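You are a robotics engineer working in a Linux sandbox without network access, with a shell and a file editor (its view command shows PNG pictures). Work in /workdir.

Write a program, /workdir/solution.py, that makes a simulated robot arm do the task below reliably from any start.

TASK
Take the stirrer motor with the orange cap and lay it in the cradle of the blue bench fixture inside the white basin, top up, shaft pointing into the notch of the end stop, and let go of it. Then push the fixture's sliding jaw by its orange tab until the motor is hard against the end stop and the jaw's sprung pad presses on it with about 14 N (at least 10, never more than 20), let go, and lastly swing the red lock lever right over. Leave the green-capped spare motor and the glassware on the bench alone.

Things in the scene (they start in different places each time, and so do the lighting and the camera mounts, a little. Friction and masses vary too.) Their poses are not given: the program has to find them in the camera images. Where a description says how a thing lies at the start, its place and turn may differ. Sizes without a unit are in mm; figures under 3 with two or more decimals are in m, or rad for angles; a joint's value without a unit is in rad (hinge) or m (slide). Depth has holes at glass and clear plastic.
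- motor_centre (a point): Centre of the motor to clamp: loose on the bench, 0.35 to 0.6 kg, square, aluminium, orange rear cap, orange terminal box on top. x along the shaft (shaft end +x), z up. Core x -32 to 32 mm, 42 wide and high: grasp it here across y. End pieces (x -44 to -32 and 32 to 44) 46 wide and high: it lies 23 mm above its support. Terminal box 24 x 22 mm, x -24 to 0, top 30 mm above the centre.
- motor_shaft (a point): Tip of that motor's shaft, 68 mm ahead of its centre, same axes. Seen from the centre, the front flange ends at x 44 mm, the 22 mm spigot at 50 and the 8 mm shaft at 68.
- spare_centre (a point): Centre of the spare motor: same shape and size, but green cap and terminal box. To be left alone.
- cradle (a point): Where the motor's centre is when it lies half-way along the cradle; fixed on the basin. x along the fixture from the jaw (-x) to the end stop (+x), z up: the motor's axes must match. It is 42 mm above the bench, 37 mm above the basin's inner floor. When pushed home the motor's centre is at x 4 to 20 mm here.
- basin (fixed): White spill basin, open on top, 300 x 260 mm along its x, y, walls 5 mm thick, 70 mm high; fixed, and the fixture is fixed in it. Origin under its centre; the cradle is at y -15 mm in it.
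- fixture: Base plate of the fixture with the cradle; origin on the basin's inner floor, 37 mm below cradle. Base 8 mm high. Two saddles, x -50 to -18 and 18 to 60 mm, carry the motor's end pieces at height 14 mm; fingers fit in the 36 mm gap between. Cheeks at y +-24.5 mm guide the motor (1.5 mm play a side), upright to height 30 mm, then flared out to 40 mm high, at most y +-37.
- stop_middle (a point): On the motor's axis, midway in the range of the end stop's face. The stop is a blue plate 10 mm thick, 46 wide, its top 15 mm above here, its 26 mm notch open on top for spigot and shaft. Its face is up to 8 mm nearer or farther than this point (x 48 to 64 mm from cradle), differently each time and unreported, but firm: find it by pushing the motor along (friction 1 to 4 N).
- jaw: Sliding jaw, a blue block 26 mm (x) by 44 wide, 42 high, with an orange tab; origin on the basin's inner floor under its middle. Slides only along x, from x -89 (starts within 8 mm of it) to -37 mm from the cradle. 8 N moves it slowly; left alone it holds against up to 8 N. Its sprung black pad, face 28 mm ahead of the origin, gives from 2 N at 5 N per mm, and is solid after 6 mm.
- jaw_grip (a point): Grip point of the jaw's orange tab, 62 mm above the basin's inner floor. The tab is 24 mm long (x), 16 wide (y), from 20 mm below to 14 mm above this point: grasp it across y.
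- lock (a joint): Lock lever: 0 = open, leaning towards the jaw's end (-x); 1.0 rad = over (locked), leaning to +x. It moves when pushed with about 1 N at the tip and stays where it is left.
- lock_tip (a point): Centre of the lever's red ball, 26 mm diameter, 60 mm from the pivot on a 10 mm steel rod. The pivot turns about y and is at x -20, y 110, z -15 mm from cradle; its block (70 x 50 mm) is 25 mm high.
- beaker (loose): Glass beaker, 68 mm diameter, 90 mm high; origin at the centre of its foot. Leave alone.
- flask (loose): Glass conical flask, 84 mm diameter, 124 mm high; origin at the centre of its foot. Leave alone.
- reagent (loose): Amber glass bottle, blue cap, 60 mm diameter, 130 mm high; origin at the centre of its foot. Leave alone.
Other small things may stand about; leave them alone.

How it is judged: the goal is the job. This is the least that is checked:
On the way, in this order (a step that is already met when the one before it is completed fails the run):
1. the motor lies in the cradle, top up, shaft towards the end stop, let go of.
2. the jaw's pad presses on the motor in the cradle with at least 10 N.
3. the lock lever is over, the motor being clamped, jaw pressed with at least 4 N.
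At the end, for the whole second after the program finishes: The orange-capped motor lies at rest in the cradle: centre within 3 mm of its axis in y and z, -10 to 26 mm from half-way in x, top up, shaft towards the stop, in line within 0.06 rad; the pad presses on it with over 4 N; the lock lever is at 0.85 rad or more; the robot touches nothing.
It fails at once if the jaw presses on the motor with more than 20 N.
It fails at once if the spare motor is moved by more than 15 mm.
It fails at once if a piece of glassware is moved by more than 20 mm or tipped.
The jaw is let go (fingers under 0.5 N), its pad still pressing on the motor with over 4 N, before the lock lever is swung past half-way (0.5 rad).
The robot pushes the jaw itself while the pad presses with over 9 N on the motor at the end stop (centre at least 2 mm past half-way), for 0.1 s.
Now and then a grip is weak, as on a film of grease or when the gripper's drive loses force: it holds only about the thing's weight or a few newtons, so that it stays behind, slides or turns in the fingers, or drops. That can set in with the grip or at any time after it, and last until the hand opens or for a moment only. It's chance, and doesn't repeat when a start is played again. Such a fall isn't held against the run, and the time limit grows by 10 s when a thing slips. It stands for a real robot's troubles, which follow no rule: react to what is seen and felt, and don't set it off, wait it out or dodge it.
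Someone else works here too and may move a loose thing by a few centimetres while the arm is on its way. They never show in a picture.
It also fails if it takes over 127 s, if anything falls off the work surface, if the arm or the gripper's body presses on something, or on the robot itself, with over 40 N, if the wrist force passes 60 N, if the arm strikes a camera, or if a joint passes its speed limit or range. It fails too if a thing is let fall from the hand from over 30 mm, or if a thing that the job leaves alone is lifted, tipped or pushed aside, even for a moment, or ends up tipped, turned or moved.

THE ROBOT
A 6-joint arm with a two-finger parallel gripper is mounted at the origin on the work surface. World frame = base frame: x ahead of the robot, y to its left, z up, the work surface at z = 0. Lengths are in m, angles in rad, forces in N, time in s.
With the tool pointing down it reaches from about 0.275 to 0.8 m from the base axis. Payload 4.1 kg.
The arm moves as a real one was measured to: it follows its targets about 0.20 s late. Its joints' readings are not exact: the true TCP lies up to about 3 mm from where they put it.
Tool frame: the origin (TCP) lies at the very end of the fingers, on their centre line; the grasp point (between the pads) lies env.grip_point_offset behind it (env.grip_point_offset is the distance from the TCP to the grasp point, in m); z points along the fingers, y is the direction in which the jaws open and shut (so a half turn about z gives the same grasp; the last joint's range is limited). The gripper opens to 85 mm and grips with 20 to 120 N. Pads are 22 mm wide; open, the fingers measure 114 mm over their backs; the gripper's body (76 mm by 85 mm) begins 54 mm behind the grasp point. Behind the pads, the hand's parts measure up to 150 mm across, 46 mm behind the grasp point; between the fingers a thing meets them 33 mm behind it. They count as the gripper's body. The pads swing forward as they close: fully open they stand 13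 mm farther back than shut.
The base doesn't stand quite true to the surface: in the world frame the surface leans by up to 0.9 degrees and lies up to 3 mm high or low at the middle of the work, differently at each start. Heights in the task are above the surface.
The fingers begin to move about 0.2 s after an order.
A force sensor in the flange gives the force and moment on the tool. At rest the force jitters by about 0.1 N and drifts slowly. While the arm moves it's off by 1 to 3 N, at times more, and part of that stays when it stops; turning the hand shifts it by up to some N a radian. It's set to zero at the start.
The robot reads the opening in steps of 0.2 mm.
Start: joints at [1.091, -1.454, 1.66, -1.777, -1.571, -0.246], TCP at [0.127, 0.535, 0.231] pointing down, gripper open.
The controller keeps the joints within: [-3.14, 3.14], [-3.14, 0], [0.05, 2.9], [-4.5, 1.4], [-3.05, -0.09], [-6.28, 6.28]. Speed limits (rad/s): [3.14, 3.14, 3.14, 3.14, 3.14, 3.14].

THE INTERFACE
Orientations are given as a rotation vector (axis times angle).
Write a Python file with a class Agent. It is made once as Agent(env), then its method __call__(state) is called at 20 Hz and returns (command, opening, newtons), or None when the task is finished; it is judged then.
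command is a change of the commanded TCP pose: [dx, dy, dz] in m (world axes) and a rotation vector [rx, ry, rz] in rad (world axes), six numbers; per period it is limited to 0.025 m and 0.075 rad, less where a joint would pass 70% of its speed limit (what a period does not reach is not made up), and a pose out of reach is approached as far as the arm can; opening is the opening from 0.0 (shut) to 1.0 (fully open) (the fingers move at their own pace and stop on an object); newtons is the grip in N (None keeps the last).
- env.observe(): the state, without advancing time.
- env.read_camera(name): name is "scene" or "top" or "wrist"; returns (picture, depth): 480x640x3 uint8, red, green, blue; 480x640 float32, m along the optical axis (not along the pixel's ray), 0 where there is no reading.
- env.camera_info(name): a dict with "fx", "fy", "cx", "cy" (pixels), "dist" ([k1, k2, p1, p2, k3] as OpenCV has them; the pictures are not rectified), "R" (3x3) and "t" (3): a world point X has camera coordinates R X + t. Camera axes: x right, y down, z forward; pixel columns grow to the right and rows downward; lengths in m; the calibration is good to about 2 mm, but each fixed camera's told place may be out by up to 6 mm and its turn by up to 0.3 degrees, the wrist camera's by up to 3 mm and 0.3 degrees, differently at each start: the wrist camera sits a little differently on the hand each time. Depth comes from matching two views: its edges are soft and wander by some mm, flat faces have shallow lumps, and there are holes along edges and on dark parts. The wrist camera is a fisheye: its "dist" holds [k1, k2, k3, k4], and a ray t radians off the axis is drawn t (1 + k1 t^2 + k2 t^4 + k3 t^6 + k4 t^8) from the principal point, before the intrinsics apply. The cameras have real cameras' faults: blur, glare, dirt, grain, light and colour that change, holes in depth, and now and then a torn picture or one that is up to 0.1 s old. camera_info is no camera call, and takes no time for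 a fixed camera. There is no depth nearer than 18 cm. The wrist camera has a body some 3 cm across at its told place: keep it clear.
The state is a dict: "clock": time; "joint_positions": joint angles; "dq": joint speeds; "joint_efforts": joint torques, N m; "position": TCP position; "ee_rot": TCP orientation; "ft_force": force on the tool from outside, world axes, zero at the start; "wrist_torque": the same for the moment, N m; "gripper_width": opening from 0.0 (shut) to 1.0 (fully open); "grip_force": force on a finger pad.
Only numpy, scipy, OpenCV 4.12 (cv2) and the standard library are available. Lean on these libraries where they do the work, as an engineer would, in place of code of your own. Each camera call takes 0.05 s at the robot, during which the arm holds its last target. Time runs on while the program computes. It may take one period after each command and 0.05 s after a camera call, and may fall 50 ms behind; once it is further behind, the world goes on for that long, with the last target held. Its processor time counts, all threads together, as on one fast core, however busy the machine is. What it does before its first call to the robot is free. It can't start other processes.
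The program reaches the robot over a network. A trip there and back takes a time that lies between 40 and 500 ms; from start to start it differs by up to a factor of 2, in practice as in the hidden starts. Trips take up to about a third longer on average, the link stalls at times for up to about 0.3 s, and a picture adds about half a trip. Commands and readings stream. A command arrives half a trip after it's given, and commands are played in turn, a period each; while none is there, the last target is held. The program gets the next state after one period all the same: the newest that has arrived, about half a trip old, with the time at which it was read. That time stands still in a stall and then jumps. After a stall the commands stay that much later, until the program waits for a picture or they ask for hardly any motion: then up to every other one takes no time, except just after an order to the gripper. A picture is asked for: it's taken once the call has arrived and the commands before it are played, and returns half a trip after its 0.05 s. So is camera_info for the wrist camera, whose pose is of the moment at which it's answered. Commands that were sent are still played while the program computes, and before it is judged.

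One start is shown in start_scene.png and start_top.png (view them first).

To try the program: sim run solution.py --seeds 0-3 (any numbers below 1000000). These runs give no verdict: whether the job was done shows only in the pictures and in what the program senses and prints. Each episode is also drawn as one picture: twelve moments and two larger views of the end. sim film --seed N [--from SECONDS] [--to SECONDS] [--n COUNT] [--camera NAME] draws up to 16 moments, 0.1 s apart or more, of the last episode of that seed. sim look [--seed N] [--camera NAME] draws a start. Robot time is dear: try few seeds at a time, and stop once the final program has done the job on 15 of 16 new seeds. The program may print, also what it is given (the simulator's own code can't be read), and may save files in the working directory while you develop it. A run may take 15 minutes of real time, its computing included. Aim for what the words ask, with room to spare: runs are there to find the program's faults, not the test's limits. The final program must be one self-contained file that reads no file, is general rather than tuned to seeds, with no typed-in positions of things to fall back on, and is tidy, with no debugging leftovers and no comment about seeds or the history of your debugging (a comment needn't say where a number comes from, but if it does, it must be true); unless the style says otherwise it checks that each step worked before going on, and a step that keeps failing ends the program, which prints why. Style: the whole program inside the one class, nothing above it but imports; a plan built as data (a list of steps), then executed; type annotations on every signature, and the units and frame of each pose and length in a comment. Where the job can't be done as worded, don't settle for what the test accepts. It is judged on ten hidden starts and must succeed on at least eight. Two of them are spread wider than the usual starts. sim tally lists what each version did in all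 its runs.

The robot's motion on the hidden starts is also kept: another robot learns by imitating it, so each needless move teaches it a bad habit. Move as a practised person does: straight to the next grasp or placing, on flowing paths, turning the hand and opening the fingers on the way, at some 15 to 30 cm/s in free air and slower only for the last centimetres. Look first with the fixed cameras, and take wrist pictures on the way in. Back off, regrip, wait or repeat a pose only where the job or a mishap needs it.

View /workdir/start_scene.png

View /workdir/start_top.png

```bash
cd /workdir; ls -la; sim --help; sim run --help; sim look --help; sim film --help; nproc; python3 -c "import numpy, scipy, cv2; print(numpy.__version__, scipy.__version__, cv2.__version__)"; python3 -V
```

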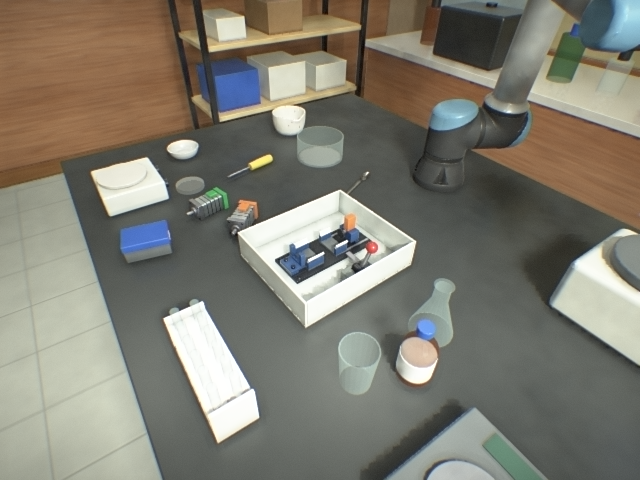

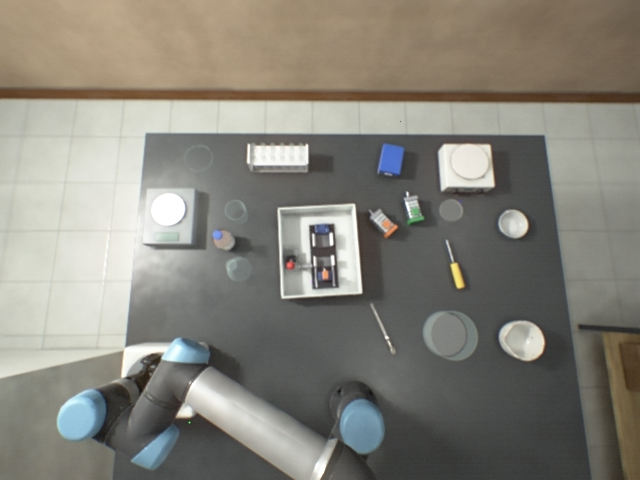

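```text
total 724
drwxr-xr-x  3 agent agent   4096 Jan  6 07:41 .
drwxr-xr-x 23 root  root    4096 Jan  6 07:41 ..
drwxr-xr-x  2 agent agent   4096 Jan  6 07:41 pics
-rw-r--r--  1 agent agent 395162 Jan  1  1970 start_scene.png
-rw-r--r--  1 agent agent 329843 Jan  1  1970 start_top.png
usage: sim [-h] {run,look,film,tally} ...

positional arguments:
  {run,look,film,tally}

options:
  -h, --help            show this help message and exit
usage: sim run [-h] [--seeds SEEDS] [--film] program

positional arguments:
  program

options:
  -h, --help     show this help message and exit
  --seeds SEEDS
  --film
usage: sim look [-h] [--seed SEED] [--camera CAMERA]

options:
  -h, --help       show this help message and exit
  --seed SEED
  --camera CAMERA
usage: sim film [-h] [--seed SEED] [--from START] [--to STOP] [--n N]
                [--camera CAMERA]

options:
  -h, --help       show this help message and exit
  --seed SEED
  --from START
  --to STOP
  --n N
  --camera CAMERA
4
2.3.5 1.16.1 4.12.0
Python 3.13.15
```

```bash
cd /workdir; for s in 0 1 2 3 4 5; do sim look --seed $s --camera top; done; sim look --seed 0 --camera wrist; sim look --seed 1;  ls pics; sim tally
```

```text
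picture: /workdir/pics/look_1.png
picture: /workdir/pics/look_2.png
picture: /workdir/pics/look_3.png
picture: /workdir/pics/look_4.png
picture: /workdir/pics/look_5.png
picture: /workdir/pics/look_6.png
picture: /workdir/pics/look_7.png
picture: /workdir/pics/look_8.png
look_1.png
look_2.png
look_3.png
look_4.png
look_5.png
look_6.png
look_7.png
look_8.png
no runs yet
```

```bash
cd /workdir; for s in 6 7 8 9 10 11; do sim look --seed $s --camera top; done; python3 -c "
import cv2,numpy as np
ims=[cv2.imread(f'pics/look_{i}.png') for i in [1,2,3,4,5,6,9,10,11,12,13,14]]
print(ims[0].shape)
ims=[i[90:420,100:600] for i in ims]
cv2.imwrite('m.png',np.vstack([np.hstack(ims[k:k+3]) for k in (0,3,6,9)]))"
```

View /workdir/m.png

View /workdir/pics/look_7.png

```text
picture: /workdir/pics/look_9.png
picture: /workdir/pics/look_10.png
picture: /workdir/pics/look_11.png
picture: /workdir/pics/look_12.png
picture: /workdir/pics/look_13.png
picture: /workdir/pics/look_14.png
(480, 640, 3)
```

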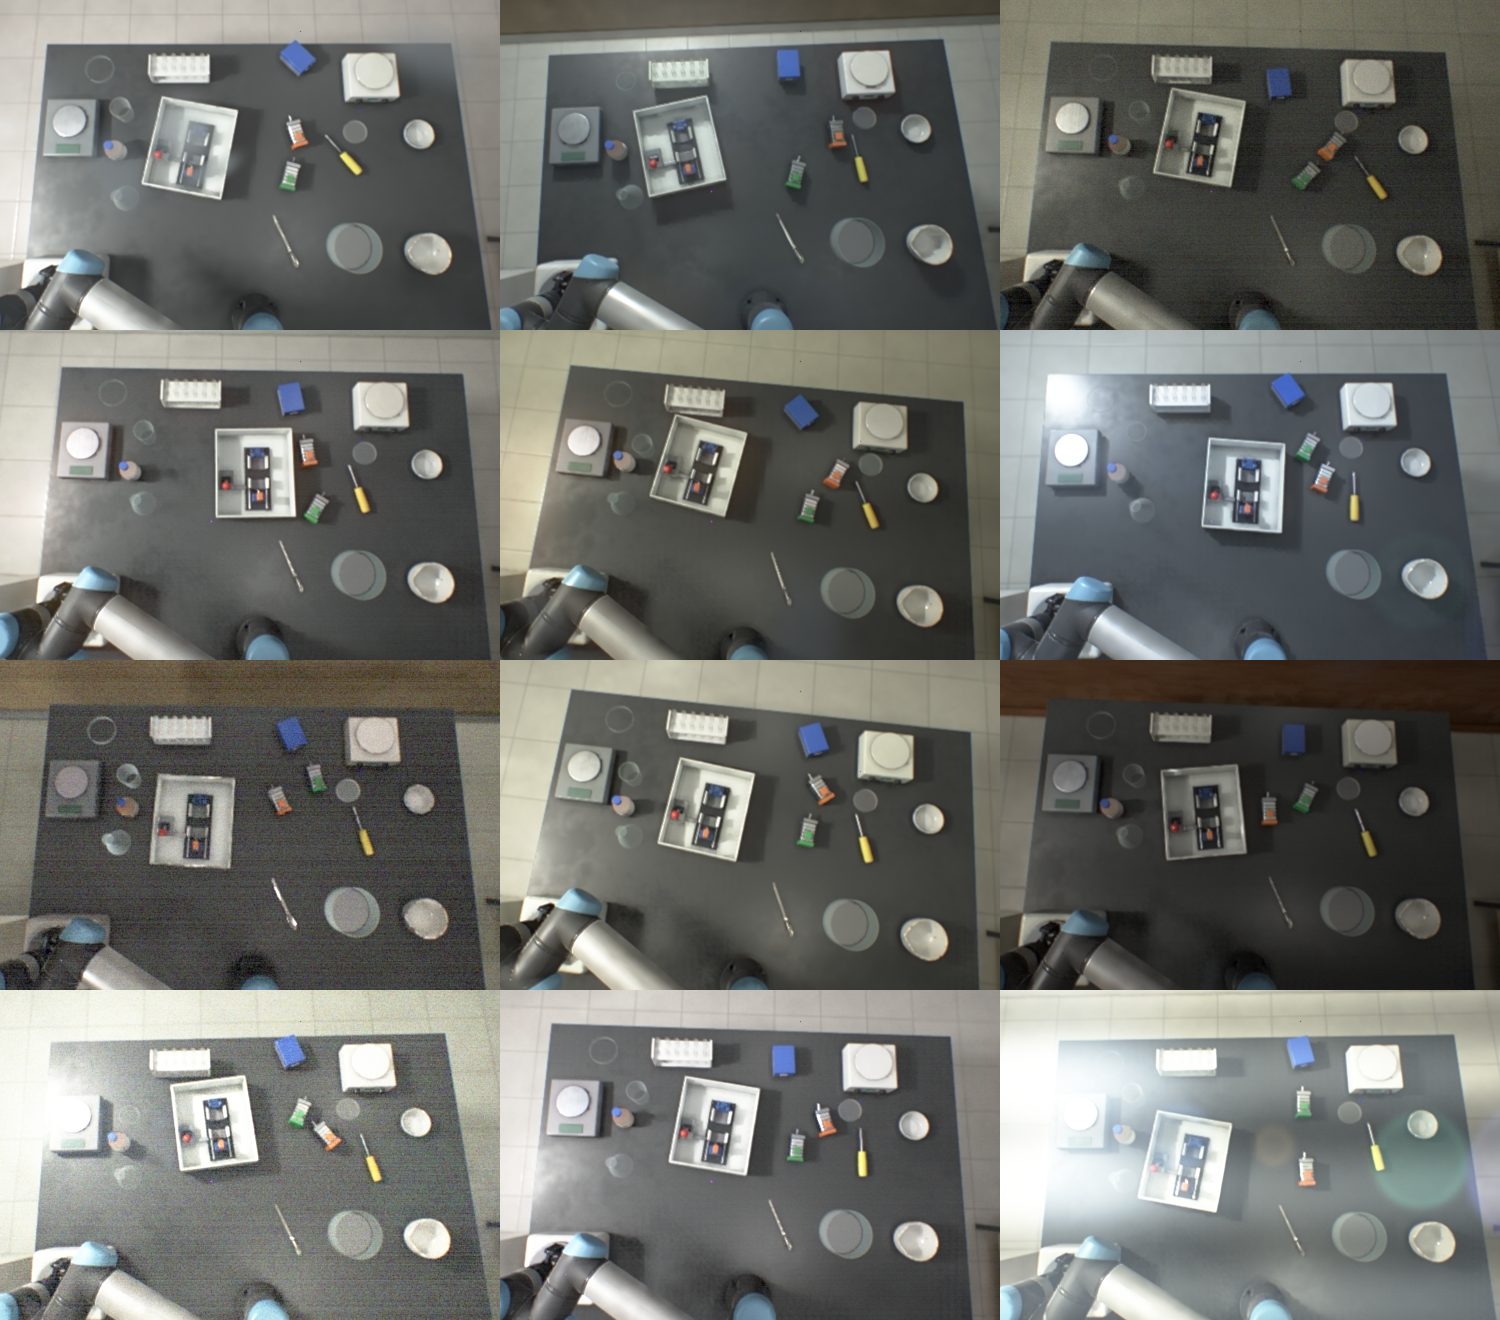

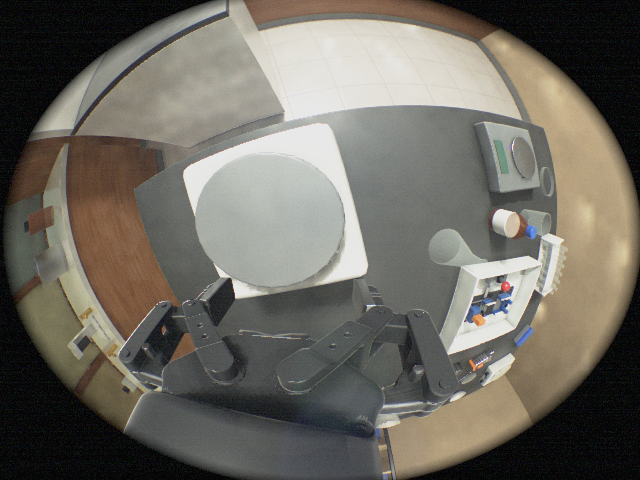

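```bash
cd /workdir; mkdir -p data; cat > probe.py <<'E'
import numpy as np, pickle, time, os
class Agent:
    def __init__(s, env):
        s.env=env; s.g=s.run()
    def __call__(s, st):
        s.st=st
        return next(s.g,None)
    def run(s):
        e=s.env; D={}
        print([a for a in dir(e) if not a.startswith('_')], e.grip_point_offset)
        print(s.st)
        for c in ['top','scene','wrist']:
            t0=e.observe()['clock']
            im,d=e.read_camera(c); t1=e.observe()['clock']; i=e.camera_info(c); t2=e.observe()['clock']
            print(c,t0,t1,t2,i)
            D[c]=(im,d,i,e.observe())
        n=len(os.listdir('/workdir/data'))
        pickle.dump(D,open(f'/workdir/data/p{n}.pkl','wb'))
        for k in range(20):
            yield np.array([0.005,0,0,0,0,0])*(k<6),1.0,None
            print(s.st['clock'],s.st['position'],s.st['ft_force'])
E
sim run probe.py --seeds 0; ls data
```

```text
seed 0: ran (4.07 s)
  peaks (forces smoothed over 0.04 s; joint_speed as a share of its limit): {'wrist_N': 0.56, 'joint_speed': 0.05}
  printed:
    ['IKError', 'camera_info', 'grip_point_offset', 'observe', 'read_camera'] 0.0187
    {'clock': 0.0, 'joint_positions': array([ 1.090896, -1.4535  ,  1.660008, -1.777296, -1.5708  , -0.246108]), 'dq': array([ 0.00075679, -0.00043831, -0.00178697, -0.00099201, -0.00170233,
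           -0.00022607]), 'joint_efforts': array([-2.33323400e-04, -2.83631339e+01, -2.26413369e+01, -2.51201450e+00,
           -9.83286268e-03,  3.35504157e-03]), 'position': array([0.12740583, 0.53501867, 0.23130186]), 'ee_rot': array([ 2.46536274e+00,  1.94718989e+00, -9.56478011e-06]), 'ft_force': array([0., 0., 0.]), 'wrist_torque': array([-4.41592719e-05, -6.21335064e-04,  3.75852042e-04]), 'grip_force': 0.0, 'gripper_width': 1.0003981264637}
    top 0.0 0.2667 0.2667 {'fx': 350.0733333333333, 'fy': 350.0733333333333, 'cx': 318.3, 'cy': 240.21333333333334, 'dist': array([0., 0., 0., 0., 0.]), 'R': array([[-0.00729184, -0.99995164, -0.00659927],
           [-0.98191234,  0.00840861, -0.18914928],
           [ 0.18919562,  0.00510065, -0.98192617]]), 't': array([0.12069333, 0.53901538, 1.11692713])}
    scene 0.2667 0.8 0.8 {'fx': 381.24, 'fy': 380.86, 'cx': 312.84, 'cy': 238.35, 'dist': array([0., 0., 0., 0., 0.]), 'R': array([[-0.81693711,  0.57657087,  0.01340862],
           [ 0.38481132,  0.5622577 , -0.7319744 ],
           [-0.42957422, -0.59281726, -0.68120018]]), 't': array([ 0.34837933, -0.22359716,  1.20233917])}
    wrist 0.8 1.2083 1.5 {'fx': 217.0933333333333, 'fy': 193.2133333333333, 'cx': 321.82666666666665, 'cy': 243.15333333333334, 'dist': array([-0.01477, -0.03108,  0.00975, -0.00104]), 'R': array([[ 9.72777725e-01, -2.31739685e-01, -4.65701124e-04],
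           [-2.21416366e-01, -9.30032723e-01,  2.93281311e-01],
           [-6.83980358e-02, -2.85194412e-01, -9.56026075e-01]]), 't': array([-0.02249631,  0.48769195,  0.54130909])}
    1.5417 [0.12740779 0.53502244 0.23130766] [ 0.18107496 -0.08169023 -0.04760841]
    1.5917 [0.1274093  0.53502535 0.23130886] [ 0.06576651 -0.0921944   0.08390052]
    1.65 [0.12740137 0.53502397 0.23130766] [0.0244503  0.22969309 0.0364191 ]
    1.7 [0.12740779 0.53502244 0.23130766] [ 0.13675833 -0.13007678 -0.06536662]
    1.7167 [0.1274093  0.53502535 0.23130886] [0.20008756 0.11713678 0.07464609]
    1.7667 [0.12740779 0.53502244 0.23130766] [ 0.07526929 -0.15588972 -0.04278725]
    1.8167 [0.12749346 0.53501391 0.23131107] [-0.2400378  -0.0884537  -0.12001602]
    1.85 [0.12785664 0.53501859 0.23131933] [-0.38178693  0.24559626 -0.15050804]
    1.9 [0.12937696 0.53503755 0.23133837] [-0.55717164  0.1224484  -0.17624162]
    1.9833 [0.13425114 0.53507141 0.23135467] [-0.6296437   0.01776433 -0.2801749 ]
    2.0333 [0.13811367 0.53509132 0.23134781] [-0.37884668  0.47989628 -0.17813409]
    2.05 [0.13950966 0.53509798 0.23134448] [-0.22145727  0.02791514 -0.26980281]
    2.1 [0.14389916 0.53511232 0.23134268] [-0.86091381  0.07176948 -0.00179959]
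    2.2 [0.15133902 0.53508949 0.23128909] [-0.61029483  0.18453524 -0.10037912]
    2.25 [0.15356385 0.53506117 0.23127044] [-0.47987025  0.21005682  0.00605777]
    2.25 [0.15356385 0.53506117 0.23127044] [-0.47987025  0.21005682  0.00605777]
    2.3 [0.15501081 0.53504422 0.23126295] [-0.7533947   0.59802865 -0.03105897]
    2.35 [0.15593138 0.53503392 0.23127928] [-0.40089749 -0.07084325 -0.26115057]
    2.4 [0.15649512 0.53502828 0.23128173] [-0.63905573  0.29149874 -0.52026942]
    2.45 [0.1568548  0.53502641 0.23129479] [-0.74220138  0.32690264 -0.392566  ]
seed 0 drawn, picture: /workdir/pics/film_1_0.png
1 run
p0.pkl
```

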